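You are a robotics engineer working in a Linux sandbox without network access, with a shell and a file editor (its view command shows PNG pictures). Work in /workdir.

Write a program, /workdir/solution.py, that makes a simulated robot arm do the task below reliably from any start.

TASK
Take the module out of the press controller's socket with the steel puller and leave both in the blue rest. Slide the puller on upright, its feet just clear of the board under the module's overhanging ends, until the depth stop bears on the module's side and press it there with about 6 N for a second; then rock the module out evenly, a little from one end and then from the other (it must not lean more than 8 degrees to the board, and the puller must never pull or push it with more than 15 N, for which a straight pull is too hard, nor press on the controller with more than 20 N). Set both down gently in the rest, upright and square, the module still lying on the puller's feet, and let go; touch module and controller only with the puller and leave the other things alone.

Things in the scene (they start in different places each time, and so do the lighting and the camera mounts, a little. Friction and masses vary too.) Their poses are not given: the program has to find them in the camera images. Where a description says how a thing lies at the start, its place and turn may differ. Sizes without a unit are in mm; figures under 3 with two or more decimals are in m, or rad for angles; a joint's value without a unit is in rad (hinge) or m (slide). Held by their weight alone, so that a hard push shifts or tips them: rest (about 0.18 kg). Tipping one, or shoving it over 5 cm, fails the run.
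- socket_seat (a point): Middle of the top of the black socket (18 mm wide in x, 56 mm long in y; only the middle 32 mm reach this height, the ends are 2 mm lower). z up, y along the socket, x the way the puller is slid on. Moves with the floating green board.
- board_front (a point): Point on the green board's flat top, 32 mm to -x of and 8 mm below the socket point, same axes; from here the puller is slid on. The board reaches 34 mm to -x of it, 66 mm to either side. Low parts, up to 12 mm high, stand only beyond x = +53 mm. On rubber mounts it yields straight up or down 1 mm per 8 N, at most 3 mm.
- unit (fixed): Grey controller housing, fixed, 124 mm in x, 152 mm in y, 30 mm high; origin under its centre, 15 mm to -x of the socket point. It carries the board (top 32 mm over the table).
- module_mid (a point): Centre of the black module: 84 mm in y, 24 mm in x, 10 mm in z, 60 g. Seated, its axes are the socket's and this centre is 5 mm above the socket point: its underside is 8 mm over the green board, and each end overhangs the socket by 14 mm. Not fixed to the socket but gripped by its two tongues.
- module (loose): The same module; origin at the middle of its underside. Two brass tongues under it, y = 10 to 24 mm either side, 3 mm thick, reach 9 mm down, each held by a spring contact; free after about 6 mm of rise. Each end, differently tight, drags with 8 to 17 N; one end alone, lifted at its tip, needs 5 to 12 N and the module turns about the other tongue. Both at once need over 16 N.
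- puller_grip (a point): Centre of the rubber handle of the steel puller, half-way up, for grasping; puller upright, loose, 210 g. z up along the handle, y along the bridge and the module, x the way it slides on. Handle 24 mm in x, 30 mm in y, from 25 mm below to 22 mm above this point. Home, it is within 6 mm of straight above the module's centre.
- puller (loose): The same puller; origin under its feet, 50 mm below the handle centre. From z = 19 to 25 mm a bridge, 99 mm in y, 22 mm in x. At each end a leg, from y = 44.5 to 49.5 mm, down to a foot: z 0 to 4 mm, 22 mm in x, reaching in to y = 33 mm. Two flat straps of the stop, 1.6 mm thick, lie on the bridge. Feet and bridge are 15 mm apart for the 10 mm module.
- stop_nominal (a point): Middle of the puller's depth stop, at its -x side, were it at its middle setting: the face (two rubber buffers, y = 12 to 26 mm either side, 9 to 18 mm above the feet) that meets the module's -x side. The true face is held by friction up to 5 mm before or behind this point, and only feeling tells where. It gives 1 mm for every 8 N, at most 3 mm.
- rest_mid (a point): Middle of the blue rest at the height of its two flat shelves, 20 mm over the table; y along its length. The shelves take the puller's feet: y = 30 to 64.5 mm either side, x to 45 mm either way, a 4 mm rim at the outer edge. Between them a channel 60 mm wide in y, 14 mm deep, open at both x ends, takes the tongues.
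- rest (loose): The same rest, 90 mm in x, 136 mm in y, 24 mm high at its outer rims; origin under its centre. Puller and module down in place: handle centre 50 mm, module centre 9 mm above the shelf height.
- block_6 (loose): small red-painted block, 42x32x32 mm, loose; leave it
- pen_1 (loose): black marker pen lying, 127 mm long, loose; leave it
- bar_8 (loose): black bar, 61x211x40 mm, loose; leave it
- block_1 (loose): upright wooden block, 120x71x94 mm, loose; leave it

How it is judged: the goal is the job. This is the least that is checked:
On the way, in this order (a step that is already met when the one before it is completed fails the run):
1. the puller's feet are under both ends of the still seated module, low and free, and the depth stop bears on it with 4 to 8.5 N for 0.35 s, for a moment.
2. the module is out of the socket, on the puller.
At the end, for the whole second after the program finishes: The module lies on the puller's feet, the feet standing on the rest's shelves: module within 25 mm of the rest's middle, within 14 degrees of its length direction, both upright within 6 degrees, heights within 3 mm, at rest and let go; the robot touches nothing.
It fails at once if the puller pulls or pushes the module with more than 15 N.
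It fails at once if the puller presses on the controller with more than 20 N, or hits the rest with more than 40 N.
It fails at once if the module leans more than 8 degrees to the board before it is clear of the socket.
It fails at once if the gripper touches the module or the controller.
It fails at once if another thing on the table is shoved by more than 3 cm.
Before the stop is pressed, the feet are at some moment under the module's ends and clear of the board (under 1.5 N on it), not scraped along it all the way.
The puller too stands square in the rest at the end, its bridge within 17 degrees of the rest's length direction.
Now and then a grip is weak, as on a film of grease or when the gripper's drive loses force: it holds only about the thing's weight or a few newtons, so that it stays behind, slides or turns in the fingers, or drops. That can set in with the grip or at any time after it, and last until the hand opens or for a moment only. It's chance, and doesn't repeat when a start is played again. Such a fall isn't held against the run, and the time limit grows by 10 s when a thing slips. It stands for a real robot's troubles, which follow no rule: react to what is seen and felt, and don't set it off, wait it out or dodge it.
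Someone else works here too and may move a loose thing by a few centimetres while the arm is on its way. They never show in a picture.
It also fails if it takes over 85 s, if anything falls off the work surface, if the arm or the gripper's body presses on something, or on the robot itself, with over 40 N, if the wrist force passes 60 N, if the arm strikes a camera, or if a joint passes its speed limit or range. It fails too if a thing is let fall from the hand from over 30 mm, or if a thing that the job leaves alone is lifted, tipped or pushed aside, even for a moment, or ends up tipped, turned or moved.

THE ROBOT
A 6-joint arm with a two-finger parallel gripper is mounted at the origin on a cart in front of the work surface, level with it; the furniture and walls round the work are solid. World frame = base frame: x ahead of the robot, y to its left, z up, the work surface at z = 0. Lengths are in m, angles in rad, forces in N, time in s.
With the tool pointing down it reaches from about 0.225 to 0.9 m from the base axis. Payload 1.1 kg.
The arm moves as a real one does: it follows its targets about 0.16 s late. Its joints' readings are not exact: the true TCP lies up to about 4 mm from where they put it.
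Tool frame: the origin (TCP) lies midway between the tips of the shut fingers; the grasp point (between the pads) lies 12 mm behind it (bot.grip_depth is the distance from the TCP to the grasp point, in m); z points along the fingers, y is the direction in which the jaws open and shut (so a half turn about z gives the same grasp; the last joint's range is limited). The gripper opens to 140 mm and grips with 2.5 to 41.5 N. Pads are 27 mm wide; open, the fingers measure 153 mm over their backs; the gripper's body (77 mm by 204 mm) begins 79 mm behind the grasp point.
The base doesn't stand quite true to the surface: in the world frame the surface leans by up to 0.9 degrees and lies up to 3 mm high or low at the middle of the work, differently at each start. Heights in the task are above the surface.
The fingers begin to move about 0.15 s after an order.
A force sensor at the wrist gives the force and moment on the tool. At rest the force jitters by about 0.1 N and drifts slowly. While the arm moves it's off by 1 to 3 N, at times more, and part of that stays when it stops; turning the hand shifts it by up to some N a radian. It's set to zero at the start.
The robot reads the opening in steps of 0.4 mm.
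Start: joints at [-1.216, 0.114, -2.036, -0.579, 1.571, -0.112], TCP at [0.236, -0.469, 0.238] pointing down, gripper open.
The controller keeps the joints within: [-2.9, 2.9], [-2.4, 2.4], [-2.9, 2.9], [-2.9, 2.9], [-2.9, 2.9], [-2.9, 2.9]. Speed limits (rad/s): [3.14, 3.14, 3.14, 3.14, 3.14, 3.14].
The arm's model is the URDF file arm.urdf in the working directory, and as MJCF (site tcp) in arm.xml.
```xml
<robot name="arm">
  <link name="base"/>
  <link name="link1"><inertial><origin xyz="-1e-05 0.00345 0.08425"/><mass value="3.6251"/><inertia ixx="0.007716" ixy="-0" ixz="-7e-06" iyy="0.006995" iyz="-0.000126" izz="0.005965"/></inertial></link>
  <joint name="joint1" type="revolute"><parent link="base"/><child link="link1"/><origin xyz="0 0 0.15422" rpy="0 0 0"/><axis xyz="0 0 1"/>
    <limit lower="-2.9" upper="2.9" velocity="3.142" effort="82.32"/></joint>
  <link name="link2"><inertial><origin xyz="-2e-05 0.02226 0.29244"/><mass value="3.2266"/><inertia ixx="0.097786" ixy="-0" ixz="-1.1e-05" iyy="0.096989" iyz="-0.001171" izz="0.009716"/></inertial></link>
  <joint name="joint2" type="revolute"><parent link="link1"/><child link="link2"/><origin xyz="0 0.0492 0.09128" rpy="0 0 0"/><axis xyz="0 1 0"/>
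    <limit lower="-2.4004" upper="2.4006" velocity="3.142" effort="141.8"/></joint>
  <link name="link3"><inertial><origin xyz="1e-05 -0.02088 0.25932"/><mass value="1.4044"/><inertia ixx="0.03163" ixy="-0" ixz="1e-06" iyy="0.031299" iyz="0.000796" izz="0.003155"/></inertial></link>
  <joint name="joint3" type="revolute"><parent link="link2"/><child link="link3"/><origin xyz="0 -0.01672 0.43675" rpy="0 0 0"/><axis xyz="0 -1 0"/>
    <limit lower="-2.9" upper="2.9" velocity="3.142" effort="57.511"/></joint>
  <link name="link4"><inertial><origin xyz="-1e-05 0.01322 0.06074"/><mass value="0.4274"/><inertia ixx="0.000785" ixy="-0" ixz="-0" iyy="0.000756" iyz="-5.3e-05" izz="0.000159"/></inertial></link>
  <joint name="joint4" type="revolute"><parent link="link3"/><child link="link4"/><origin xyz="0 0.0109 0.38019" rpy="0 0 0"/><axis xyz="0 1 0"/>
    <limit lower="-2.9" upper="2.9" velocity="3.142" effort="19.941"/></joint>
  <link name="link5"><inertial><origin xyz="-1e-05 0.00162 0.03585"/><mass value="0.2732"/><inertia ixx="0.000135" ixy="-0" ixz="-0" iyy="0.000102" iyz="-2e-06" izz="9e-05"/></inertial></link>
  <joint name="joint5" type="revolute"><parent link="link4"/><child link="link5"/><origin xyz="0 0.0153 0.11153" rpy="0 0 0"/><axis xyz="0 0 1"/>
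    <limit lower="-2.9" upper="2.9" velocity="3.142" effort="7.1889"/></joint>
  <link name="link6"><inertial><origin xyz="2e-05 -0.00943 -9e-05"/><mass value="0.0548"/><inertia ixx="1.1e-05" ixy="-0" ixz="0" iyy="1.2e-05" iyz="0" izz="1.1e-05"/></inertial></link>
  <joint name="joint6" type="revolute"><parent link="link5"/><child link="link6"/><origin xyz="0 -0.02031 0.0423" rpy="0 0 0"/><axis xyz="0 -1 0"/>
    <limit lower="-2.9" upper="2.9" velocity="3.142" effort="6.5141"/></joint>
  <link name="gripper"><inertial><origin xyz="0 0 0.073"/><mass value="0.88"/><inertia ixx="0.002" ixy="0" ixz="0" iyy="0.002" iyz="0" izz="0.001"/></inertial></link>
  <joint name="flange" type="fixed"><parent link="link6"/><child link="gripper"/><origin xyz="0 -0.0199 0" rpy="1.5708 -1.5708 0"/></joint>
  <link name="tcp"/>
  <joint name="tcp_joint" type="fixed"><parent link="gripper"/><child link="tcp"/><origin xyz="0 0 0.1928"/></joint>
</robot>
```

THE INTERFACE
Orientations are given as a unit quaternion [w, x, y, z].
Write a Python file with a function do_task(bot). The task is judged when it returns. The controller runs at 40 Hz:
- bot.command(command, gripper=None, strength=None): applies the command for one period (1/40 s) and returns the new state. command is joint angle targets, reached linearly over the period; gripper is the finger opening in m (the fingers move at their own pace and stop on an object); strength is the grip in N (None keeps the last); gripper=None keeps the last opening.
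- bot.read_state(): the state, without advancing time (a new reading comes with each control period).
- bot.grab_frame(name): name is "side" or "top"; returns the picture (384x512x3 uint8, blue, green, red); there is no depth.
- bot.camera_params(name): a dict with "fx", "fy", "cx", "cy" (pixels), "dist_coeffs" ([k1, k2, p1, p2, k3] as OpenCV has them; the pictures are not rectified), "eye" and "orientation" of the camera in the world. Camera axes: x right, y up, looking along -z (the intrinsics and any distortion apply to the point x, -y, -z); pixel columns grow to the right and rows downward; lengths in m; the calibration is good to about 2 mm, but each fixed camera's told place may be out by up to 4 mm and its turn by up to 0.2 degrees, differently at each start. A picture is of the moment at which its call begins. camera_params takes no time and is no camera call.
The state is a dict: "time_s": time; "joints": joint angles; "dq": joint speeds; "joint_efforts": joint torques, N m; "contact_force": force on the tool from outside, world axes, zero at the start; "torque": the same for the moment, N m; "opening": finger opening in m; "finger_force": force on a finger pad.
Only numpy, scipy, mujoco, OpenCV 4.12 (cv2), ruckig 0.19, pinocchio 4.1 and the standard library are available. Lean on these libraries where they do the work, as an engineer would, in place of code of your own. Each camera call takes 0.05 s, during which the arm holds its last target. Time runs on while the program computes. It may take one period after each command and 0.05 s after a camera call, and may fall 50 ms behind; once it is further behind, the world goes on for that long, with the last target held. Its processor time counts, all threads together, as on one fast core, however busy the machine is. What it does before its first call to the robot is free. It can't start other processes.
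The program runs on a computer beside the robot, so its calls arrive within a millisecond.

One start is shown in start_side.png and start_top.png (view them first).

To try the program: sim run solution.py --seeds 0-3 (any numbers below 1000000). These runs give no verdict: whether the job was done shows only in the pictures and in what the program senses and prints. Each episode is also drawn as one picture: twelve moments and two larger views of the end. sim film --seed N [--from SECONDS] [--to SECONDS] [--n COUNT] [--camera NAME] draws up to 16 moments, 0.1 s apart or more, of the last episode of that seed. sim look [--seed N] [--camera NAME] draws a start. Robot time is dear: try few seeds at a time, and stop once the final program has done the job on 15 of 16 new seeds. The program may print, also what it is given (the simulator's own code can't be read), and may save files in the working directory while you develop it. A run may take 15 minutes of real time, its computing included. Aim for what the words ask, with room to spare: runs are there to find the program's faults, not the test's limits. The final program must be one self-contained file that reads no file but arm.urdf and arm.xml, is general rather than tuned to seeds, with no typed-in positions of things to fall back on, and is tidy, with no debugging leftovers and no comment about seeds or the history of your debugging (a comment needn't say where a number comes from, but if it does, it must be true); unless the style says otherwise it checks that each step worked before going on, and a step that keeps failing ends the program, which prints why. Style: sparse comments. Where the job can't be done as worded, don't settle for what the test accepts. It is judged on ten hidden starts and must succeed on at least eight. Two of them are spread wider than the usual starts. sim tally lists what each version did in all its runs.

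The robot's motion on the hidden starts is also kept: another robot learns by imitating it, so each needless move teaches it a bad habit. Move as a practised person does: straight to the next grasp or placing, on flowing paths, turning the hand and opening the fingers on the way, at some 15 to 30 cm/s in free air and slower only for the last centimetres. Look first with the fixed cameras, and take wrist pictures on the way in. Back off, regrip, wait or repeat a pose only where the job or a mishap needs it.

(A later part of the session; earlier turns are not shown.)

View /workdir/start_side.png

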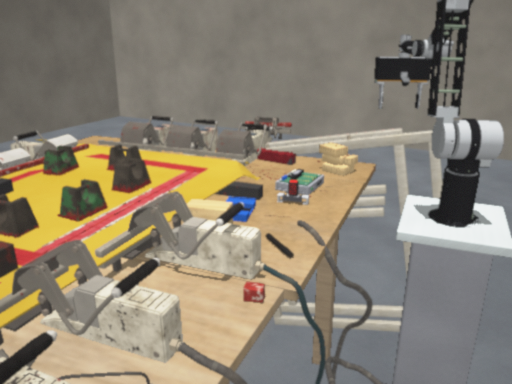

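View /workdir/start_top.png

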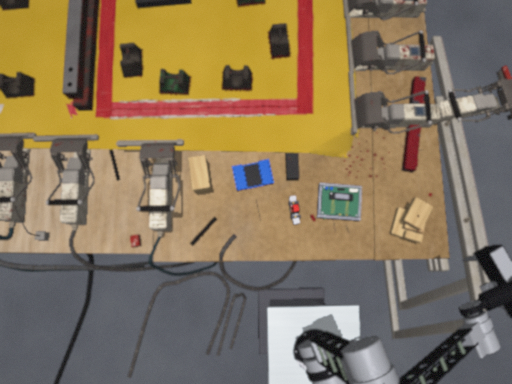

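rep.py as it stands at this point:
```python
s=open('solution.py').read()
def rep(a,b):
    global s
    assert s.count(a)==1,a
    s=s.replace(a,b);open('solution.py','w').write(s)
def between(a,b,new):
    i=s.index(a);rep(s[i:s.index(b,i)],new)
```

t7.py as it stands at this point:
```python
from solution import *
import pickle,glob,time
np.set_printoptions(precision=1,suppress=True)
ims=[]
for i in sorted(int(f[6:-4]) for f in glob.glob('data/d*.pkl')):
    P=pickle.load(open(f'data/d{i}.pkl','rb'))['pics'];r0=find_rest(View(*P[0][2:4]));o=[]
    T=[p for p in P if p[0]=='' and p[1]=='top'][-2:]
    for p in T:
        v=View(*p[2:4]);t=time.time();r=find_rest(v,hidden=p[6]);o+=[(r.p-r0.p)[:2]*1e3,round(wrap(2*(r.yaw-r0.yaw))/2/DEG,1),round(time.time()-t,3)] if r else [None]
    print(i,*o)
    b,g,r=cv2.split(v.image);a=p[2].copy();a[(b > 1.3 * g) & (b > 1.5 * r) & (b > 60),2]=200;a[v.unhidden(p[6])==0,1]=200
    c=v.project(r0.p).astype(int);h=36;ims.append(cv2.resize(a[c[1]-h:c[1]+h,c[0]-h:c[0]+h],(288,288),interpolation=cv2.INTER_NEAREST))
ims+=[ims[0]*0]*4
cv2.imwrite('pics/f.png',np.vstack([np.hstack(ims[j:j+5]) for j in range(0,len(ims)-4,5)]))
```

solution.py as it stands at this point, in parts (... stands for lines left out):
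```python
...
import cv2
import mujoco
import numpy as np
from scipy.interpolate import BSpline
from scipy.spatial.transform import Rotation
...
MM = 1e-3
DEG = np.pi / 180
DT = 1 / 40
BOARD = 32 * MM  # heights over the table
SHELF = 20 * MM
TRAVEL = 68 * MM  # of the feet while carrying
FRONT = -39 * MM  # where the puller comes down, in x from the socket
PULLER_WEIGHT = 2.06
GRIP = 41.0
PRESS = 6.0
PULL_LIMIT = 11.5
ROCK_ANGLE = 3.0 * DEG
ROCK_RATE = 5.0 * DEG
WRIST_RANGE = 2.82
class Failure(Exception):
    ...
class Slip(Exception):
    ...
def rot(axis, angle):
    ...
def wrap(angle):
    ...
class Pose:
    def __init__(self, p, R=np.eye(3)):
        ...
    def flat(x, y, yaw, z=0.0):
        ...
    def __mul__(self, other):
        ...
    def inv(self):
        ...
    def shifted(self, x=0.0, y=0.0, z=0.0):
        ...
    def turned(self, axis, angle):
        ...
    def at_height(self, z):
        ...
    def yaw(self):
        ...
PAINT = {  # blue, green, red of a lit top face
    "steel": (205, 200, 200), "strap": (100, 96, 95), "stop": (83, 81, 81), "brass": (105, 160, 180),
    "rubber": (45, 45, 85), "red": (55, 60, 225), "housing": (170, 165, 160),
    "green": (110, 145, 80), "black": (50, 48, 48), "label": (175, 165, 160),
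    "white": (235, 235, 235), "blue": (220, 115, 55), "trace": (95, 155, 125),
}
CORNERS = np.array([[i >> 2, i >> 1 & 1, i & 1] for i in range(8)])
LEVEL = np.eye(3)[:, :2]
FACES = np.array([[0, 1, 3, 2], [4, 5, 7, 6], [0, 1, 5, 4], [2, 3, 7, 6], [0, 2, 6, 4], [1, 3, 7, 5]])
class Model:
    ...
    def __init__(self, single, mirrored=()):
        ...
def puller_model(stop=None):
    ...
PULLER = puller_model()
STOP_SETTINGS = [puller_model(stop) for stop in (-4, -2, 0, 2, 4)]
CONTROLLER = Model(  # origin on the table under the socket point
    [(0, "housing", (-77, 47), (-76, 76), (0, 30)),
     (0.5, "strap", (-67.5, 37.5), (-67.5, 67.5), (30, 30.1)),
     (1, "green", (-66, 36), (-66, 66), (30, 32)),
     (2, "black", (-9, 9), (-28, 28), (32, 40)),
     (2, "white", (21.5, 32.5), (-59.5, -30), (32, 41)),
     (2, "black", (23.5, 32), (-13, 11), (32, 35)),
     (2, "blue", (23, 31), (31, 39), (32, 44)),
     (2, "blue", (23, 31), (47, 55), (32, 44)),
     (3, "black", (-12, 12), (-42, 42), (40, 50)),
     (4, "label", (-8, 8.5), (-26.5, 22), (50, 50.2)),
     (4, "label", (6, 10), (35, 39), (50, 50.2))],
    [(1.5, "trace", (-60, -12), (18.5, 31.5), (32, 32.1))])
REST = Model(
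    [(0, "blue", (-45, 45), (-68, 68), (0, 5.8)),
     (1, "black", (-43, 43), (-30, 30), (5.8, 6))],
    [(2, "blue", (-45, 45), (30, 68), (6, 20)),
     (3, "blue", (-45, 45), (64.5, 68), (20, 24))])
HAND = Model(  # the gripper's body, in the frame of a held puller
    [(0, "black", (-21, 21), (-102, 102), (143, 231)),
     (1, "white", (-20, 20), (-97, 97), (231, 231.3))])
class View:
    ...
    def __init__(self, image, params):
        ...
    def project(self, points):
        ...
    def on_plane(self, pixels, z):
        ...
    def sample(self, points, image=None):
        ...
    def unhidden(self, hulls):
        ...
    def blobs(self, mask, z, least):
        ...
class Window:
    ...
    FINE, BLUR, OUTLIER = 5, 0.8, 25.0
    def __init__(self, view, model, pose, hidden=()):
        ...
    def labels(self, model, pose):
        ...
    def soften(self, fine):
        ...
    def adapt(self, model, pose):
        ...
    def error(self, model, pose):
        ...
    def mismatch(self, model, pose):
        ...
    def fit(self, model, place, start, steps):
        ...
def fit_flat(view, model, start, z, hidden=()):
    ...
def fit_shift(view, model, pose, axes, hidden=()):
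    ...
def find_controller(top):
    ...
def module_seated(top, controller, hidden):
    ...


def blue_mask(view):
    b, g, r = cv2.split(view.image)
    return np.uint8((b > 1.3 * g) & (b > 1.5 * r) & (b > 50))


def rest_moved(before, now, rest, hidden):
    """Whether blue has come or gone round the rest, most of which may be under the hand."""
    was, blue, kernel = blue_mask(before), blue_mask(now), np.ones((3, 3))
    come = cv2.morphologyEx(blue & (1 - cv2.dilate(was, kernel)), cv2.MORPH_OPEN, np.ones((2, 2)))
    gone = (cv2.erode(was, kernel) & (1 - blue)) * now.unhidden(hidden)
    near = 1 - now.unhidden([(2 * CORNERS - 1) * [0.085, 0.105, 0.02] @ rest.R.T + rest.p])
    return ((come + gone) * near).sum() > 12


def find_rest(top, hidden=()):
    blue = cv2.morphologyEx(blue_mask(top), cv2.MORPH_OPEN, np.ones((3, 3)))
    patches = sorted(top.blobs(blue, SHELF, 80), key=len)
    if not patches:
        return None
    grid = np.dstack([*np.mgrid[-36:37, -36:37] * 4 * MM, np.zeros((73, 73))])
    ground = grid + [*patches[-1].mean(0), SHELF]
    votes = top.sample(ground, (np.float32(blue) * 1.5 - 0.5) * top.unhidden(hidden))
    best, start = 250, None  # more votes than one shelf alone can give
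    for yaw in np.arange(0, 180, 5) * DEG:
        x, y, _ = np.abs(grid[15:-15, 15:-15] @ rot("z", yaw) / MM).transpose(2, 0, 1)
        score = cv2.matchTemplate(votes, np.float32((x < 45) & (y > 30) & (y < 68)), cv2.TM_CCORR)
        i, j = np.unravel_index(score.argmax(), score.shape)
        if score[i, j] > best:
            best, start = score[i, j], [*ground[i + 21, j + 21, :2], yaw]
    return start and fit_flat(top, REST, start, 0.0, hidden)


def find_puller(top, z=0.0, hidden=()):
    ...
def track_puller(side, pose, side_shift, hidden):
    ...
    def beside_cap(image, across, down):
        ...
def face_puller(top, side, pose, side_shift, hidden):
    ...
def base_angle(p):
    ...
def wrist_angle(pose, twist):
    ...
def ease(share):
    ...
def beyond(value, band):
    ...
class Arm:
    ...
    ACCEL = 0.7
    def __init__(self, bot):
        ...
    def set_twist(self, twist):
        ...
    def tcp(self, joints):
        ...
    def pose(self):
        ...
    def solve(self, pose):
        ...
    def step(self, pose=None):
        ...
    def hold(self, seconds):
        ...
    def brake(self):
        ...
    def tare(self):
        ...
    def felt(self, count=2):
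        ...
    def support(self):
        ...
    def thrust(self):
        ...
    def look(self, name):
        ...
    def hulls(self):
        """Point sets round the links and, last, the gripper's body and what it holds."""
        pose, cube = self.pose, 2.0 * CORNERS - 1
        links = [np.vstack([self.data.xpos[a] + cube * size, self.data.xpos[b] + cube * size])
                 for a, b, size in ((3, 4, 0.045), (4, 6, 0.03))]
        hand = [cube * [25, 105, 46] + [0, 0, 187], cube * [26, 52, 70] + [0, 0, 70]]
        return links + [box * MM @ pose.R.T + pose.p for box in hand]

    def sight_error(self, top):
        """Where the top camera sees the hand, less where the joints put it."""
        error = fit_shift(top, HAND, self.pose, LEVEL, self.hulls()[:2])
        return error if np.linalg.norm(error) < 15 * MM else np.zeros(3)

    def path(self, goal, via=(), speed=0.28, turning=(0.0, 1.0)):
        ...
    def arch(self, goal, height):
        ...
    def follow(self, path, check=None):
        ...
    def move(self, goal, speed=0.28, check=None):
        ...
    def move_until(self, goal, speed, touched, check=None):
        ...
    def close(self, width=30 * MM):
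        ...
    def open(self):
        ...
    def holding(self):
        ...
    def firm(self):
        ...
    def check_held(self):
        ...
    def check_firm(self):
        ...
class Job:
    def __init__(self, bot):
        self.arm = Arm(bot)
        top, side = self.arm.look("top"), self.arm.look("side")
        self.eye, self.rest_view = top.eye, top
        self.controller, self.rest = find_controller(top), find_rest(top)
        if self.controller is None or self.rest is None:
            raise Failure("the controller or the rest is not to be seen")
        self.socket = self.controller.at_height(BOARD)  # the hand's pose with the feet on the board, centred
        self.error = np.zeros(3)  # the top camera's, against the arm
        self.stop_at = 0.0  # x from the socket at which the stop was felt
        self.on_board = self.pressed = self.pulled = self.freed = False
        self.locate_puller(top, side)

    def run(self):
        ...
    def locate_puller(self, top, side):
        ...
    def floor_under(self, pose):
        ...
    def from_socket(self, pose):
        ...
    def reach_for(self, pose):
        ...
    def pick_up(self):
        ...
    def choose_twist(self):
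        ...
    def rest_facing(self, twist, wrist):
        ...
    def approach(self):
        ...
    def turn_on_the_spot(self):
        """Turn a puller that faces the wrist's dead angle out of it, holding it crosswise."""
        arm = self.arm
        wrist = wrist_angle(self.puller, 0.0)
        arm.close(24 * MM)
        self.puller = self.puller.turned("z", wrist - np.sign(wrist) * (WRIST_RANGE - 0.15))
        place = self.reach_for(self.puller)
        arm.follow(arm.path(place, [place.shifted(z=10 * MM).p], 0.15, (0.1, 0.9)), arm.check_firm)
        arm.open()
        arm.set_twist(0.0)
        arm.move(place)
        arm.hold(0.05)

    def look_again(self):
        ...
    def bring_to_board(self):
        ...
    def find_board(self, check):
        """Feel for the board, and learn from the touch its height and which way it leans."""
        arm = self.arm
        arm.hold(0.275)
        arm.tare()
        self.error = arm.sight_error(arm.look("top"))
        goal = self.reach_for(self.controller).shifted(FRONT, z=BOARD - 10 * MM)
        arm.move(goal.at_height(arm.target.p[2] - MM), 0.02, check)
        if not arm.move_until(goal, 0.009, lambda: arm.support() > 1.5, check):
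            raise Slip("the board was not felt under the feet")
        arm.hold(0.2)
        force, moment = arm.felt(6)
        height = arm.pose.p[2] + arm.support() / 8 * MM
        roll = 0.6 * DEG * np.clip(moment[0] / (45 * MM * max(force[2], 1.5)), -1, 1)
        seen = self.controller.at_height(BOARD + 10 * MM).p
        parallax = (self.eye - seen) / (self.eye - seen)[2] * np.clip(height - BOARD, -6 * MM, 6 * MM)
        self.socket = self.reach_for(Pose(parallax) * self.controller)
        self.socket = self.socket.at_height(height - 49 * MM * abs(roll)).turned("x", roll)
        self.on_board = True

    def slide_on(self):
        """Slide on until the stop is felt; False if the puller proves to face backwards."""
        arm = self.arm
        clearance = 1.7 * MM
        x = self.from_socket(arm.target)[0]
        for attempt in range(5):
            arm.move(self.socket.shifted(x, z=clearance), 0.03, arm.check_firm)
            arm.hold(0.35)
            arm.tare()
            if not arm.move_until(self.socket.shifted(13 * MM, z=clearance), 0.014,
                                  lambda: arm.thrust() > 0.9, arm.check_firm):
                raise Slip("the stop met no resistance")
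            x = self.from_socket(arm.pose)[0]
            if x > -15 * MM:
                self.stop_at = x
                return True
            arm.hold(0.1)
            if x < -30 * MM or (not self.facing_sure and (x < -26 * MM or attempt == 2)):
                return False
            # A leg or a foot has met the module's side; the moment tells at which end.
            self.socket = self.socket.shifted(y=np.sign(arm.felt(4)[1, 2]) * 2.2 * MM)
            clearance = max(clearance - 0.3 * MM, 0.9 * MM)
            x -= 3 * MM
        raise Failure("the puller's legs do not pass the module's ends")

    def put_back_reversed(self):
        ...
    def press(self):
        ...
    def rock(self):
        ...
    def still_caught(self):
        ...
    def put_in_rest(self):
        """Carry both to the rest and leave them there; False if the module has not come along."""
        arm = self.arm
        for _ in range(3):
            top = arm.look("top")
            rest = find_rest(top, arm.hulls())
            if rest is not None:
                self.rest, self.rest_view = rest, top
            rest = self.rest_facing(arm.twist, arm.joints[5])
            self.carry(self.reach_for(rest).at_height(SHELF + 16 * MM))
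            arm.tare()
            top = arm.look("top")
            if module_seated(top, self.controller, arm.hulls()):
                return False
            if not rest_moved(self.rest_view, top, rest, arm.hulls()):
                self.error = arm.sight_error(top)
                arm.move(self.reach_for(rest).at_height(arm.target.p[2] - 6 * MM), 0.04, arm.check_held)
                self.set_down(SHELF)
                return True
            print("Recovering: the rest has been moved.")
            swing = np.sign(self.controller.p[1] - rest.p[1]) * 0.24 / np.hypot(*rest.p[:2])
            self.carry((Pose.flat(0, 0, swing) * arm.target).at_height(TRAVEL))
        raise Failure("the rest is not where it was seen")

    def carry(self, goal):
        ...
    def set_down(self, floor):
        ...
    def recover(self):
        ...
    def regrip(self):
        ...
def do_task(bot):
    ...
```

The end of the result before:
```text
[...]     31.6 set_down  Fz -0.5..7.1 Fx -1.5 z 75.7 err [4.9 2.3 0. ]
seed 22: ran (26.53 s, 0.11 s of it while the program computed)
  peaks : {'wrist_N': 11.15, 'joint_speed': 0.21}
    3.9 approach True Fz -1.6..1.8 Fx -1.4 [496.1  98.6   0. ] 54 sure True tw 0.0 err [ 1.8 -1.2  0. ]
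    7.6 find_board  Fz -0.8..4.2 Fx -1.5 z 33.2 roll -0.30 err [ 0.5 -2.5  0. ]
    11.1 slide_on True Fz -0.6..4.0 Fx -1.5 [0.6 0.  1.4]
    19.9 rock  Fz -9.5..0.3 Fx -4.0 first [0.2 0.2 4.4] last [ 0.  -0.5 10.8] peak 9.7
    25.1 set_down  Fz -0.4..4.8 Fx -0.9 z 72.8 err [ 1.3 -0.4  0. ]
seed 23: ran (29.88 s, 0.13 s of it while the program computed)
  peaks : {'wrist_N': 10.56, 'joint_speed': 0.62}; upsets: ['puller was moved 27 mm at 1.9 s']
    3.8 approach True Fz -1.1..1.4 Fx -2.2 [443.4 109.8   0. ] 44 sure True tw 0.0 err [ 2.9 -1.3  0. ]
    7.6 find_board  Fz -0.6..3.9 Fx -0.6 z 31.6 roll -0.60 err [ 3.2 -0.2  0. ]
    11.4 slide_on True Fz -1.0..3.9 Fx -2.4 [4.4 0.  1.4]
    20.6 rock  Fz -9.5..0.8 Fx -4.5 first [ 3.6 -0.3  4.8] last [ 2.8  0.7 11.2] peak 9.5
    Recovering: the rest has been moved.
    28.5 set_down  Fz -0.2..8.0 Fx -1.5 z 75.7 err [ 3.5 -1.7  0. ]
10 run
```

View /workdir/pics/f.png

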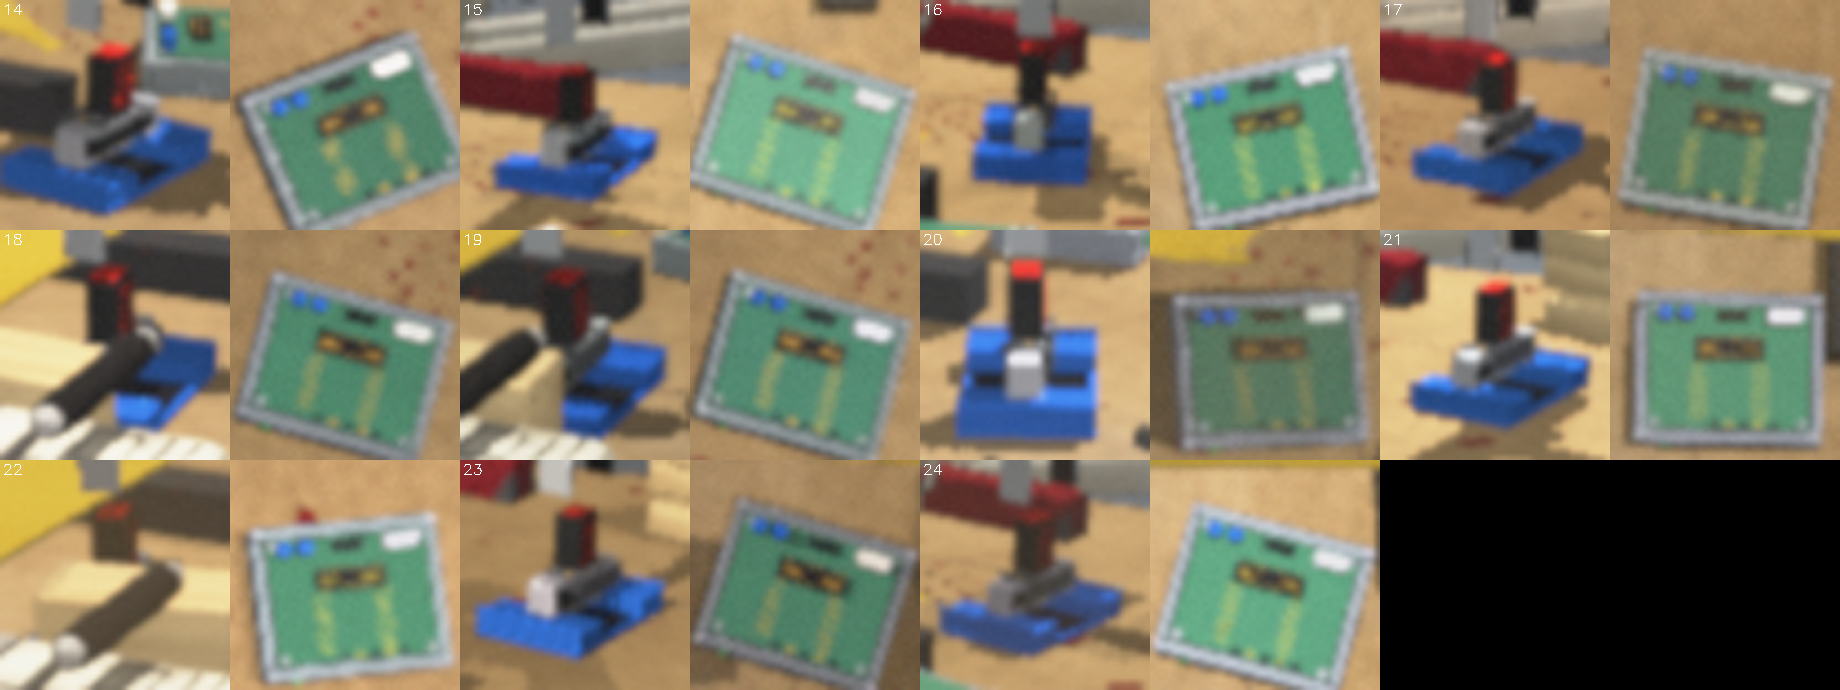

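```bash
cd /workdir; python3 plot.py d14 6 16; python3 - <<'E'
import pickle,numpy as np
np.set_printoptions(precision=1,suppress=True,linewidth=220)
for i in(10,14,15,17,20,22):
    L=pickle.load(open(f'data/d{i}.pkl','rb'))['log'];S=[l for l in L if l['tag']=='slide_on'];z=S[40]['tp'][2];f=np.mean([l['contact_force'][2] for l in S[45:60]])
    print(i,np.array([[(l['p'][2]-z)*1e3,l['contact_force'][2]-f] for l in S[:60:3]]).T)
E
```

View /workdir/pics/plot.png

```text
10 [[-1.8 -1.8 -1.7 -1.5 -1.4 -1.1 -0.8 -0.6 -0.4  0.1  0.6  0.7  0.5  0.3  0.1  0.1  0.   0.   0.   0. ]
 [ 4.9  5.4  3.9  1.4  0.3  0.6  0.9  0.6  0.1  0.4  0.6  0.6  0.6  0.3  0.4 -0.3  0.3 -0.3 -0.2  0.2]]
14 [[-1.7 -1.7 -1.6 -1.1 -0.9 -0.8 -0.7 -0.7 -0.6 -0.2  0.3  0.4  0.3  0.2  0.1  0.   0.  -0.  -0.  -0. ]
 [ 4.7  4.3  3.9  2.5  1.5  1.5  1.3  1.4  0.4  0.1  0.5  0.3  0.3 -0.1 -0.2 -0.2 -0.3  0.1  0.6 -0.2]]
15 [[-2.  -2.  -1.6 -1.3 -1.  -0.7 -0.6 -0.5 -0.5 -0.4  0.2  0.4  0.3  0.2  0.1  0.   0.   0.  -0.  -0. ]
 [ 4.5  4.2  2.1  0.3  0.2  0.1  0.2  0.1 -0.1  0.5  0.4  0.6  0.3  0.1 -0.1  0.3  0.  -0.2  0.1 -0.4]]
17 [[-1.9 -1.9 -1.6 -1.4 -1.2 -1.  -0.8 -0.7 -0.7 -0.4  0.3  0.6  0.4  0.2  0.1  0.   0.   0.   0.   0. ]
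 [ 3.4  3.7  1.4  0.2 -0.1  0.3  0.3  0.2  0.4  0.2 -0.  -0.7 -0.1 -0.2  0.3 -0.2 -0.  -0.2  0.1 -0.2]]
20 [[-1.9 -2.  -1.7 -1.5 -1.3 -1.  -0.8 -0.7 -0.7 -0.5  0.3  0.6  0.5  0.3  0.1  0.   0.   0.  -0.  -0. ]
 [ 3.5  3.8  1.7  0.6 -0.2 -0.2 -0.5 -0.3 -0.3 -0.7 -0.2  0.1 -0.2 -0.4 -0.3 -0.4 -0.6  0.1  0.6 -0.1]]
22 [[-1.9 -1.8 -1.6 -1.3 -1.  -0.7 -0.6 -0.6 -0.6 -0.2  0.3  0.4  0.3  0.2  0.1  0.   0.   0.  -0.  -0. ]
 [ 4.2  3.5  1.7  0.1  0.   0.3  0.   0.2  0.1  0.6 -0.  -0.3 -0.5 -0.1 -0.1 -0.   0.1  0.3 -0.1 -0.1]]
```

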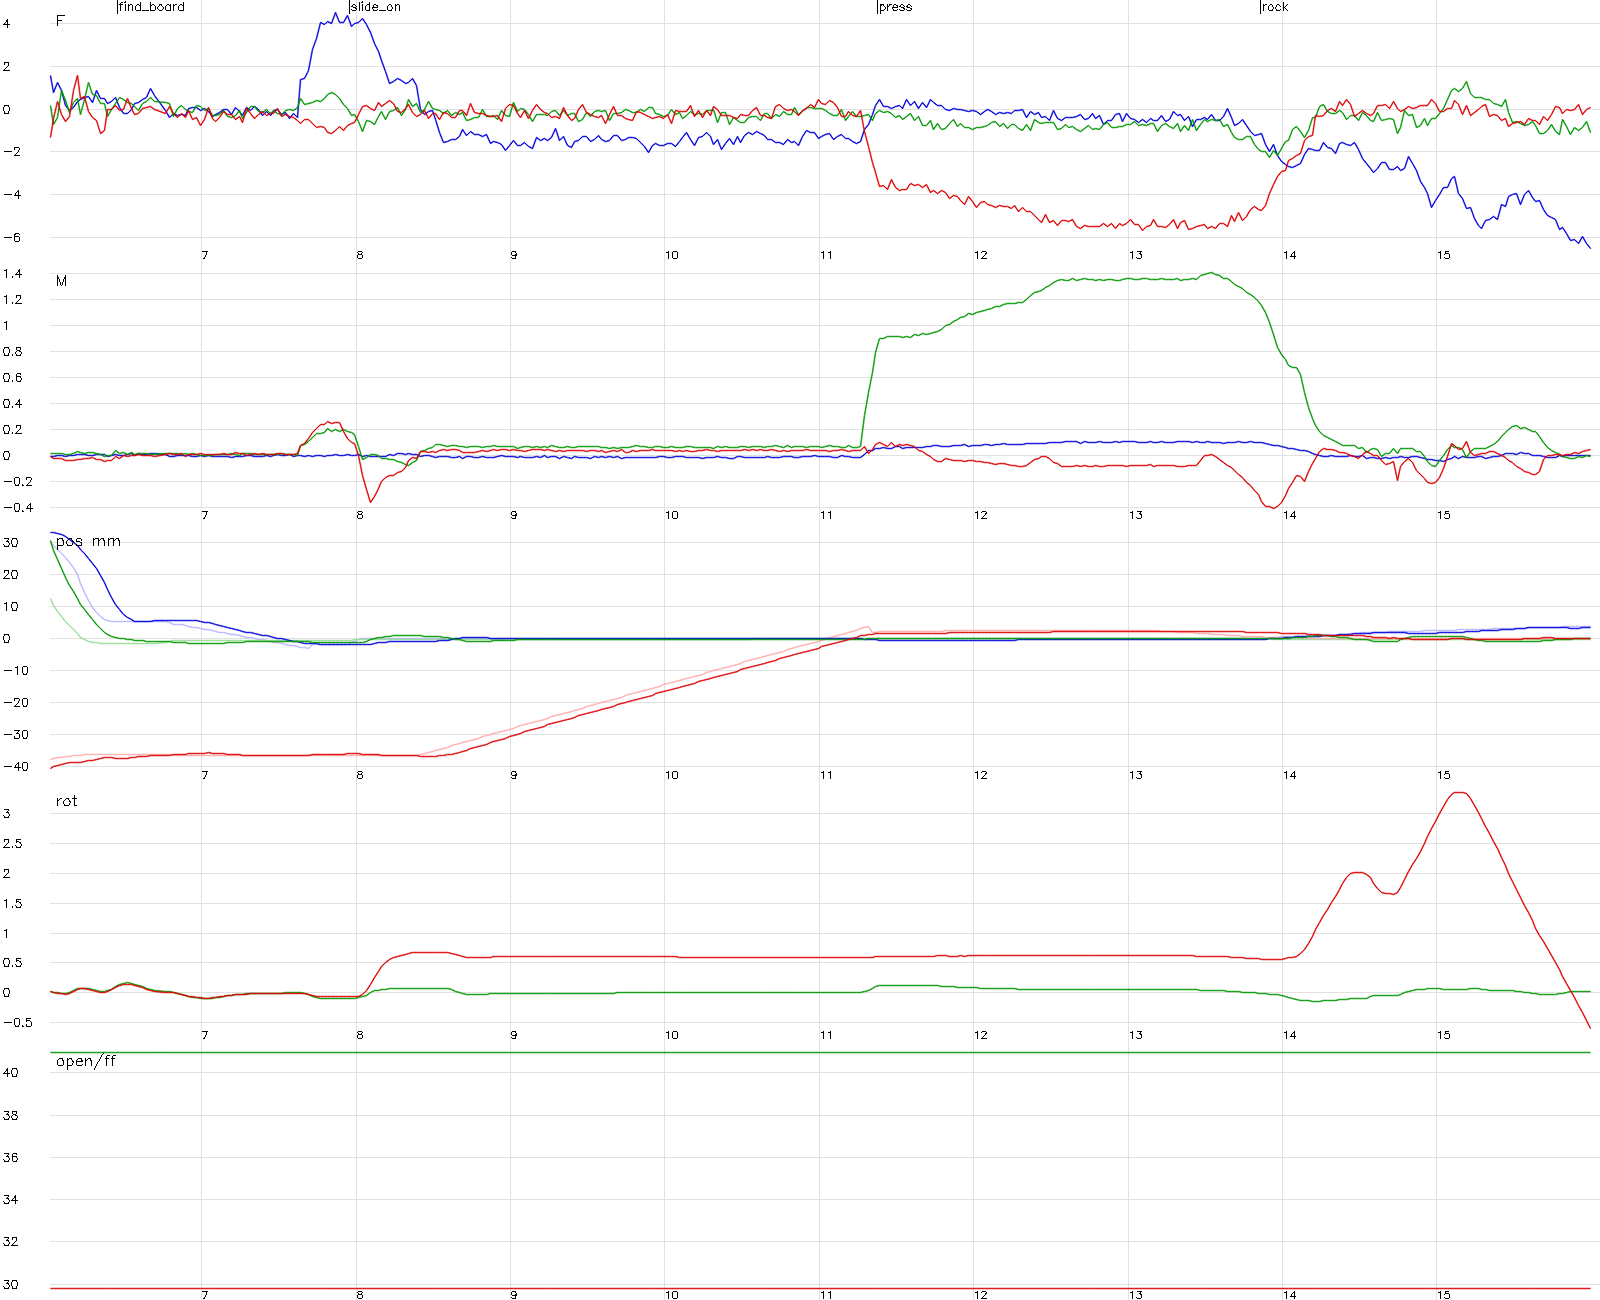

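```bash
cd /workdir; python3 - <<'E'
from rep import *
rep("clearance = 1.7 * MM","clearance = 2.1 * MM")
rep("max(clearance - 0.3 * MM, 0.9 * MM)","max(clearance - 0.4 * MM, 1.2 * MM)")
rep("roll = 0.6 * DEG","roll = 0.5 * DEG")
rep("pose, cube = self.pose, 2.0","pose, cube = self.pose.turned(\"z\", self.twist), 2.0")
rep("HAND, self.pose, LEVEL","HAND, self.pose.turned(\"z\", self.twist), LEVEL")
rep("0.15, (0.1, 0.9)), arm.check_firm)","0.15, (0.1, 0.9)), arm.check_held)")
rep('''            if rest is not None:
                self.rest, self.rest_view = rest, top
''','''            if rest is not None and rest_moved(*self.rest_view, top, arm.hulls(), self.rest):
                self.rest, self.rest_view = rest, (top, arm.hulls())
''')
rep("rest_moved(self.rest_view, top, rest, arm.hulls())","rest_moved(*self.rest_view, top, arm.hulls(), rest)")
rep("top.eye, top\n","top.eye, (top, self.arm.hulls())\n")
rep("def rest_moved(before, now, rest, hidden):","def rest_moved(before, hidden_before, now, hidden, rest):")
rep("return ((come + gone) * near).sum() > 12","return ((come * before.unhidden(hidden_before) + gone) * near).sum() > 12")
E
cat > t9.py <<'E'
from solution import *
import pickle,glob,solution
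src=open('solution.py').read();a=src.index('def rest_moved');exec(src[a:src.index('def find_rest')].replace(' > 12',''))
for i in sorted(int(f[6:-4]) for f in glob.glob('data/d*.pkl')):
    P=pickle.load(open(f'data/d{i}.pkl','rb'))['pics'];top=View(*P[0][2:4]);r=find_rest(top)
    T=[q for q in P if q[0]=='' and q[1]=='top'][1:]
    sh=[]
    for d in((4,0),(-4,0),(0,4),(0,-4)):sh.append(int(rest_moved(View(np.roll(P[0][2],d,(0,1)),P[0][3]),P[0][6],View(*T[-1][2:4]),T[-1][6],r)))
    print(i,[int(rest_moved(top,P[0][6],View(*t[2:4]),t[6],r)) for t in T],sh)
E
python3 t9.py; sed -n '/the job$/,$p' solution.py
```

```text
0 [0, 2] [29, 29, 32, 48]
1 [0, 0] [43, 48, 52, 94]
2 [0, 0] [33, 68, 55, 66]
3 [0, 0, 0, 0] [40, 49, 47, 76]
4 [0, 0] [59, 79, 60, 61]
5 [0, 7] [40, 42, 40, 43]
6 [0, 0] [28, 37, 41, 83]
7 [0, 0] [29, 59, 59, 78]
8 [0, 0] [38, 49, 43, 68]
9 [0, 0] [38, 47, 43, 75]
10 [0, 0] [33, 36, 49, 78]
11 [0, 0] [56, 63, 59, 73]
12 [0, 6] [38, 32, 42, 46]
13 [0, 5] [34, 24, 33, 51]
14 [0, 0] [50, 61, 51, 77]
15 [0, 0] [42, 45, 60, 71]
16 [0, 0] [48, 50, 67, 61]
17 [0, 0] [30, 23, 57, 65]
18 [0, 0] [36, 63, 54, 104]
19 [0, 0] [30, 50, 47, 89]
20 [0, 0] [33, 61, 47, 56]
21 [0, 0] [52, 55, 43, 55]
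22 [0, 0] [30, 64, 59, 92]
23 [62, 0, 0, 0] [59, 65, 53, 47]
# ---------------------------------------------------------------- the job

class Job:
    def __init__(self, bot):
        self.arm = Arm(bot)
        top, side = self.arm.look("top"), self.arm.look("side")
        self.eye, self.rest_view = top.eye, (top, self.arm.hulls())
        self.controller, self.rest = find_controller(top), find_rest(top)
        if self.controller is None or self.rest is None:
            raise Failure("the controller or the rest is not to be seen")
        self.socket = self.controller.at_height(BOARD)  # the hand's pose with the feet on the board, centred
        self.error = np.zeros(3)  # the top camera's, against the arm
        self.stop_at = 0.0  # x from the socket at which the stop was felt
        self.on_board = self.pressed = self.pulled = self.freed = False
        self.locate_puller(top, side)

    def run(self):
        arm = self.arm
        for _ in range(6):
            try:
                if not arm.holding:
                    self.pick_up()
                if not self.freed:
                    if not self.on_board:
                        self.bring_to_board()
                    if not self.pressed:
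                        if not self.slide_on():
                            self.put_back_reversed()
                            continue
                        self.press()
                    self.rock()
                if self.put_in_rest():
                    return
                print("Recovering: the module is still in its socket.")
                self.pressed = self.pulled = self.freed = False
            except Slip as slip:
                print(f"Recovering: {slip}.")
                self.recover()
        raise Failure("the grip on the puller keeps failing")

    def locate_puller(self, top, side):
        pose = find_puller(top)
        if pose is not None and self.floor_under(pose):
            pose = find_puller(top, self.floor_under(pose))
        if pose is None:
            raise Failure("the puller is not to be seen standing upright")
        self.in_front = [box @ thing.R.T + thing.p
                         for model, thing in ((CONTROLLER, self.controller), (REST, self.rest))
                         if np.linalg.norm(thing.p - side.eye) < np.linalg.norm(pose.p - side.eye) - 0.06
                         for box in model.corners]
        self.side_shift = fit_shift(side, PULLER, pose, side.R[:, :2], self.in_front)
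        self.puller, clarity = face_puller(top, side, pose, self.side_shift, self.in_front)
        self.facing_sure = clarity > 45

    def floor_under(self, pose):
        for thing, half, height in ((self.controller.shifted(-15 * MM), (62, 76), BOARD), (self.rest, (45, 68), SHELF)):
            if np.all(np.abs((thing.inv() * pose).p[:2]) < np.multiply(half, MM)):
                return height
        return 0.0

    def from_socket(self, pose):
        return (self.socket.inv() * pose).p

    def reach_for(self, pose):
        """The hand's pose that brings the held puller to a pose seen from above."""
        return Pose(-self.error) * pose

    # -- picking up

    def pick_up(self):
        arm = self.arm
        for _ in range(4):
            twist = self.choose_twist()
            crosswise = twist is None
            if crosswise:
                twist = min(-np.pi / 2, np.pi / 2, key=lambda t: abs(wrist_angle(self.puller, t) - arm.joints[5]))
            arm.set_twist(twist)
            if not self.approach():
                self.look_again()
                continue
            if crosswise:
                self.turn_on_the_spot()
            arm.close()
            return
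        raise Failure("the fingers cannot be brought round the handle")

    def choose_twist(self):
        """The grip that serves at the puller and at the socket with the least wrist travel, if any."""
        travel = {}
        for twist in (0.0, np.pi):
            angles = [wrist_angle(pose, twist) for pose in (self.puller, self.controller)]
            if np.abs(angles).max() < WRIST_RANGE:
                last = wrist_angle(self.rest_facing(twist, angles[1]), twist)
                travel[twist] = np.abs(np.diff([self.arm.joints[5], *angles, last])).sum()
        return min(travel, key=travel.get, default=None)

    def rest_facing(self, twist, wrist):
        ways = [way for way in (self.rest, self.rest.turned("z", np.pi)) if abs(wrist_angle(way, twist)) < WRIST_RANGE]
        return min(ways, key=lambda way: abs(wrist_angle(way, twist) - wrist))

    def approach(self):
        """Bring the open fingers round the handle, watching that it stays where it was."""
        arm = self.arm
        arm.opening = 70 * MM
        above = self.puller.shifted(z=55 * MM)
        path = arm.path(above, [self.puller.shifted(z=0.12).p], turning=(0.0, 0.75))
        far = sum(np.linalg.norm((pose.p - above.p)[:2]) > 0.125 for pose in path)
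        arm.follow(path[:far])
        path = path[far:]
        seen = find_puller(arm.look("top"), self.puller.p[2], arm.hulls()) if far > 20 else None
        if seen is not None:
            shift, turn = seen.p - self.puller.p, wrap(2 * (seen.yaw - self.puller.yaw)) / 2
            if np.linalg.norm(shift) > 2 * MM or abs(turn) > 2 * DEG:
                wrist = wrist_angle(self.puller, arm.twist) + base_angle(seen.p) - base_angle(self.puller.p) - turn
                self.puller = Pose(shift) * self.puller.turned("z", turn)
                if abs(wrist) > WRIST_RANGE:
                    arm.brake()
                    return False
                shares = ease(np.linspace(0, 1, len(path)))
                path = [Pose(shift * s) * pose.turned("z", turn * s) for pose, s in zip(path, shares)]
        arm.follow(path)
        self.error = arm.sight_error(arm.look("top"))
        shift = track_puller(arm.look("side"), self.puller, self.side_shift, self.in_front)
        if shift is None:
            return False
        if np.linalg.norm(shift) > 7 * MM:
            self.puller = Pose(shift) * self.puller
            if abs(wrist_angle(self.puller, arm.twist)) > WRIST_RANGE:
                return False
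            arm.move(self.reach_for(self.puller).shifted(z=45 * MM))
        arm.tare()
        if arm.move_until(self.reach_for(self.puller), 0.09, lambda: arm.support() > 7):
            return False
        arm.hold(0.05)
        return True

    def turn_on_the_spot(self):
        """Turn a puller that faces the wrist's dead angle out of it, holding it crosswise."""
        arm = self.arm
        wrist = wrist_angle(self.puller, 0.0)
        arm.close(24 * MM)
        self.puller = self.puller.turned("z", wrist - np.sign(wrist) * (WRIST_RANGE - 0.15))
        place = self.reach_for(self.puller)
        arm.follow(arm.path(place, [place.shifted(z=10 * MM).p], 0.15, (0.1, 0.9)), arm.check_held)
        arm.open()
        arm.set_twist(0.0)
        arm.move(place)
        arm.hold(0.05)

    def look_again(self):
        """Draw the hand out of the top camera's sight of the puller and find it afresh."""
        arm = self.arm
        arm.open()
        here = arm.target
        over = here.at_height(max(here.p[2] + 20 * MM, 0.13))
        aside = Pose.flat(0, 0, -0.17 / np.hypot(*here.p[:2])) * Pose.flat(*over.p[:2], over.yaw, over.p[2])
        arm.follow(arm.path(aside, [over.p, over.p + 0.3 * (aside.p - over.p)]))
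        arm.hold(0.1)
        self.locate_puller(arm.look("top"), arm.look("side"))

    # -- at the controller

    def bring_to_board(self):
        arm = self.arm
        front = self.reach_for(self.controller).shifted(FRONT, z=BOARD + 8 * MM)
        arm.follow(arm.arch(front, TRAVEL), arm.check_firm)
        self.find_board(arm.check_firm)
        if self.socket.p[2] > BOARD + 6 * MM:
            raise Slip("the puller has slid down in the fingers")

    def find_board(self, check):
        """Feel for the board, and learn from the touch its height and which way it leans."""
        arm = self.arm
        arm.hold(0.275)
        arm.tare()
        self.error = arm.sight_error(arm.look("top"))
        goal = self.reach_for(self.controller).shifted(FRONT, z=BOARD - 10 * MM)
        arm.move(goal.at_height(arm.target.p[2] - MM), 0.02, check)
        if not arm.move_until(goal, 0.009, lambda: arm.support() > 1.5, check):
            raise Slip("the board was not felt under the feet")
        arm.hold(0.2)
        force, moment = arm.felt(6)
        height = arm.pose.p[2] + arm.support() / 8 * MM
        roll = 0.5 * DEG * np.clip(moment[0] / (45 * MM * max(force[2], 1.5)), -1, 1)
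        seen = self.controller.at_height(BOARD + 10 * MM).p
        parallax = (self.eye - seen) / (self.eye - seen)[2] * np.clip(height - BOARD, -6 * MM, 6 * MM)
        self.socket = self.reach_for(Pose(parallax) * self.controller)
        self.socket = self.socket.at_height(height - 49 * MM * abs(roll)).turned("x", roll)
        self.on_board = True

    def slide_on(self):
        """Slide on until the stop is felt; False if the puller proves to face backwards."""
        arm = self.arm
        clearance = 2.1 * MM
        x = self.from_socket(arm.target)[0]
        for attempt in range(5):
            arm.move(self.socket.shifted(x, z=clearance), 0.03, arm.check_firm)
            arm.hold(0.35)
            arm.tare()
            if not arm.move_until(self.socket.shifted(13 * MM, z=clearance), 0.014,
                                  lambda: arm.thrust() > 0.9, arm.check_firm):
                raise Slip("the stop met no resistance")
            x = self.from_socket(arm.pose)[0]
            if x > -15 * MM:
                self.stop_at = x
                return True
            arm.hold(0.1)
            if x < -30 * MM or (not self.facing_sure and (x < -26 * MM or attempt == 2)):
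                return False
            # A leg or a foot has met the module's side; the moment tells at which end.
            self.socket = self.socket.shifted(y=np.sign(arm.felt(4)[1, 2]) * 2.2 * MM)
            clearance = max(clearance - 0.4 * MM, 1.2 * MM)
            x -= 3 * MM
        raise Failure("the puller's legs do not pass the module's ends")

    def put_back_reversed(self):
        """Stand a backward puller where it came from, side on, ready for the other grip."""
        arm = self.arm
        print("Recovering: the puller faces backwards.")
        arm.move(arm.target.shifted(-6 * MM))
        self.on_board = False
        self.puller = Pose.flat(*self.puller.p[:2], base_angle(self.puller.p) + np.pi / 2, self.puller.p[2])
        arm.follow(arm.arch(self.reach_for(self.puller).shifted(z=4 * MM), TRAVEL), arm.check_firm)
        arm.hold(0.25)
        arm.tare()
        self.set_down(self.puller.p[2])
        self.puller, self.facing_sure = self.puller.turned("z", np.pi), True

    def press(self):
        arm = self.arm
        steady = 0.0
        for _ in range(round(6 / DT)):
            thrust = arm.thrust()
            arm.step(arm.target.shifted(np.clip(0.4 * (PRESS - thrust), -2, 2) * MM * DT))
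            arm.check_firm()
            if self.from_socket(arm.pose)[0] > self.stop_at + 3.5 * MM:
                break
            steady = steady + DT if abs(thrust - PRESS) < 1 else 0.0
            if steady >= 1:
                self.pressed = True
                arm.move_until(arm.target.shifted(-2 * MM), 0.003, lambda: arm.thrust() < 3, arm.check_firm)
                return
        raise Slip("the puller gives way in the fingers instead of pressing")

    def rock(self):
        """Lift the ends in turn, each about the other's tongue, rising only while the pull allows."""
        arm = self.arm
        x, y, z = self.from_socket(arm.target)
        roll, way, slack = 0.0, 1, 1.0
        for _ in range(round(25 / DT)):
            force = arm.felt(3)[0]
            pull = -force[2]
            self.pulled |= pull > 3.5
            slack = slack + DT if pull < 2 else 0.0
            if slack > 0.15:
                roll -= np.clip(roll, -ROCK_RATE * DT, ROCK_RATE * DT)
                rise = 4 * MM
            else:
                way = -way if way * roll >= ROCK_ANGLE else way
                roll += way * ROCK_RATE * DT
                rise = min(16 * MM * ROCK_RATE, 0.4 * MM * (PULL_LIMIT - np.linalg.norm(force)))
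            x -= 0.4 * MM * beyond(arm.thrust(), 0.6) * DT
            y += 0.3 * MM * beyond(force[1], 1.0) * DT
            z += rise * DT
            arm.step(self.socket.shifted(x, y, z).turned("x", roll))
            loose = self.pulled and slack > 0.15 and z > 8 * MM
            (arm.check_held if loose else arm.check_firm)()
            if z > 13 * MM and not self.pulled or z > 18 * MM and self.still_caught():
                raise Slip("the hand rises but the module does not")
            if z > 18 * MM or z > 15 * MM and slack > 0.5:
                self.freed, self.on_board = True, False
                return
        raise Failure("the module does not come free within the allowed pull")

    def still_caught(self):
        """A caught module unloads the feet when they sink a little; a free one does not."""
        arm = self.arm
        before = arm.felt(12)[0, 2]
        arm.move(self.socket.shifted(*self.from_socket(arm.target)).shifted(z=-2.5 * MM), 0.01)
        arm.hold(0.5)
        return arm.felt(8)[0, 2] - before > 1

    # -- putting down

    def put_in_rest(self):
        """Carry both to the rest and leave them there; False if the module has not come along."""
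        arm = self.arm
        for _ in range(3):
            top = arm.look("top")
            rest = find_rest(top, arm.hulls())
            if rest is not None and rest_moved(*self.rest_view, top, arm.hulls(), self.rest):
                self.rest, self.rest_view = rest, (top, arm.hulls())
            rest = self.rest_facing(arm.twist, arm.joints[5])
            self.carry(self.reach_for(rest).at_height(SHELF + 16 * MM))
            arm.tare()
            top = arm.look("top")
            if module_seated(top, self.controller, arm.hulls()):
                return False
            if not rest_moved(*self.rest_view, top, arm.hulls(), rest):
                self.error = arm.sight_error(top)
                arm.move(self.reach_for(rest).at_height(arm.target.p[2] - 6 * MM), 0.04, arm.check_held)
                self.set_down(SHELF)
                return True
            print("Recovering: the rest has been moved.")
            swing = np.sign(self.controller.p[1] - rest.p[1]) * 0.24 / np.hypot(*rest.p[:2])
            self.carry((Pose.flat(0, 0, swing) * arm.target).at_height(TRAVEL))
        raise Failure("the rest is not where it was seen")

    def carry(self, goal):
        arm = self.arm
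        for pose in arm.arch(goal, TRAVEL + 5 * MM):
            sinking = pose.p[2] < min(arm.target.p[2], TRAVEL - 10 * MM) - 0.1 * MM
            arm.step(pose)
            arm.check_held()
            if sinking and not arm.firm:  # it may hang lower than it was gripped
                arm.brake()
                break
        arm.hold(0.25)

    def set_down(self, floor):
        """Lower the puller until the surface near the given height bears it, and let go."""
        arm = self.arm
        if not arm.move_until(arm.target.at_height(floor - 10 * MM), 0.009,
                              lambda: arm.support() > 1.8, arm.check_held):
            raise Failure("nothing is felt under the feet where the puller is to stand")
        arm.open()
        arm.move(arm.target.shifted(z=55 * MM))
        arm.hold(0.2)

    # -- mishaps

    def recover(self):
        arm = self.arm
        arm.brake()
        try:
            arm.check_held()
            self.regrip()
        except Slip:
            self.look_again()
            x, y, _ = (self.controller.inv() * self.puller).p
            self.on_board = -24 * MM < x < 12 * MM and abs(y) < 6 * MM
            if self.on_board:
                self.puller, self.freed = Pose(self.puller.p, self.controller.R), False
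            self.pressed &= self.on_board or self.freed

    def regrip(self):
        """Stand the puller on the nearest safe place, open the fingers and grip it afresh."""
        arm = self.arm
        if self.on_board:
            x, y, z = self.from_socket(arm.target)
            arm.move(self.socket.shifted(x, y, max(z - 1.5 * MM, 0)), 0.01)
            arm.move_until(self.socket.shifted(x, y, 0), 0.009, lambda: arm.support() > 2, arm.check_held)
        else:
            home, front = self.reach_for(self.puller), self.reach_for(self.controller).shifted(FRONT)
            grasp = min(home, front, key=lambda pose: np.linalg.norm((pose.p - arm.target.p)[:2]))
            arm.move(grasp.at_height(arm.target.p[2]), 0.15, arm.check_held)
            if grasp is front:
                self.find_board(arm.check_held)
            else:
                arm.tare()
                arm.move_until(home, 0.03, lambda: arm.support() > 3, arm.check_held)
        if self.on_board:
            if self.socket.p[2] > BOARD + 6 * MM:
                self.socket = self.socket.at_height(BOARD)
            x, y, _ = self.from_socket(arm.target)
            grasp = self.socket.shifted(min(x, self.stop_at), y)
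        arm.open()
        arm.move(grasp, 0.06)
        arm.hold(0.1)
        arm.close()


def do_task(bot):
    try:
        Job(bot).run()
    except Failure as failure:
        print(f"Stopped: {failure}.")
```

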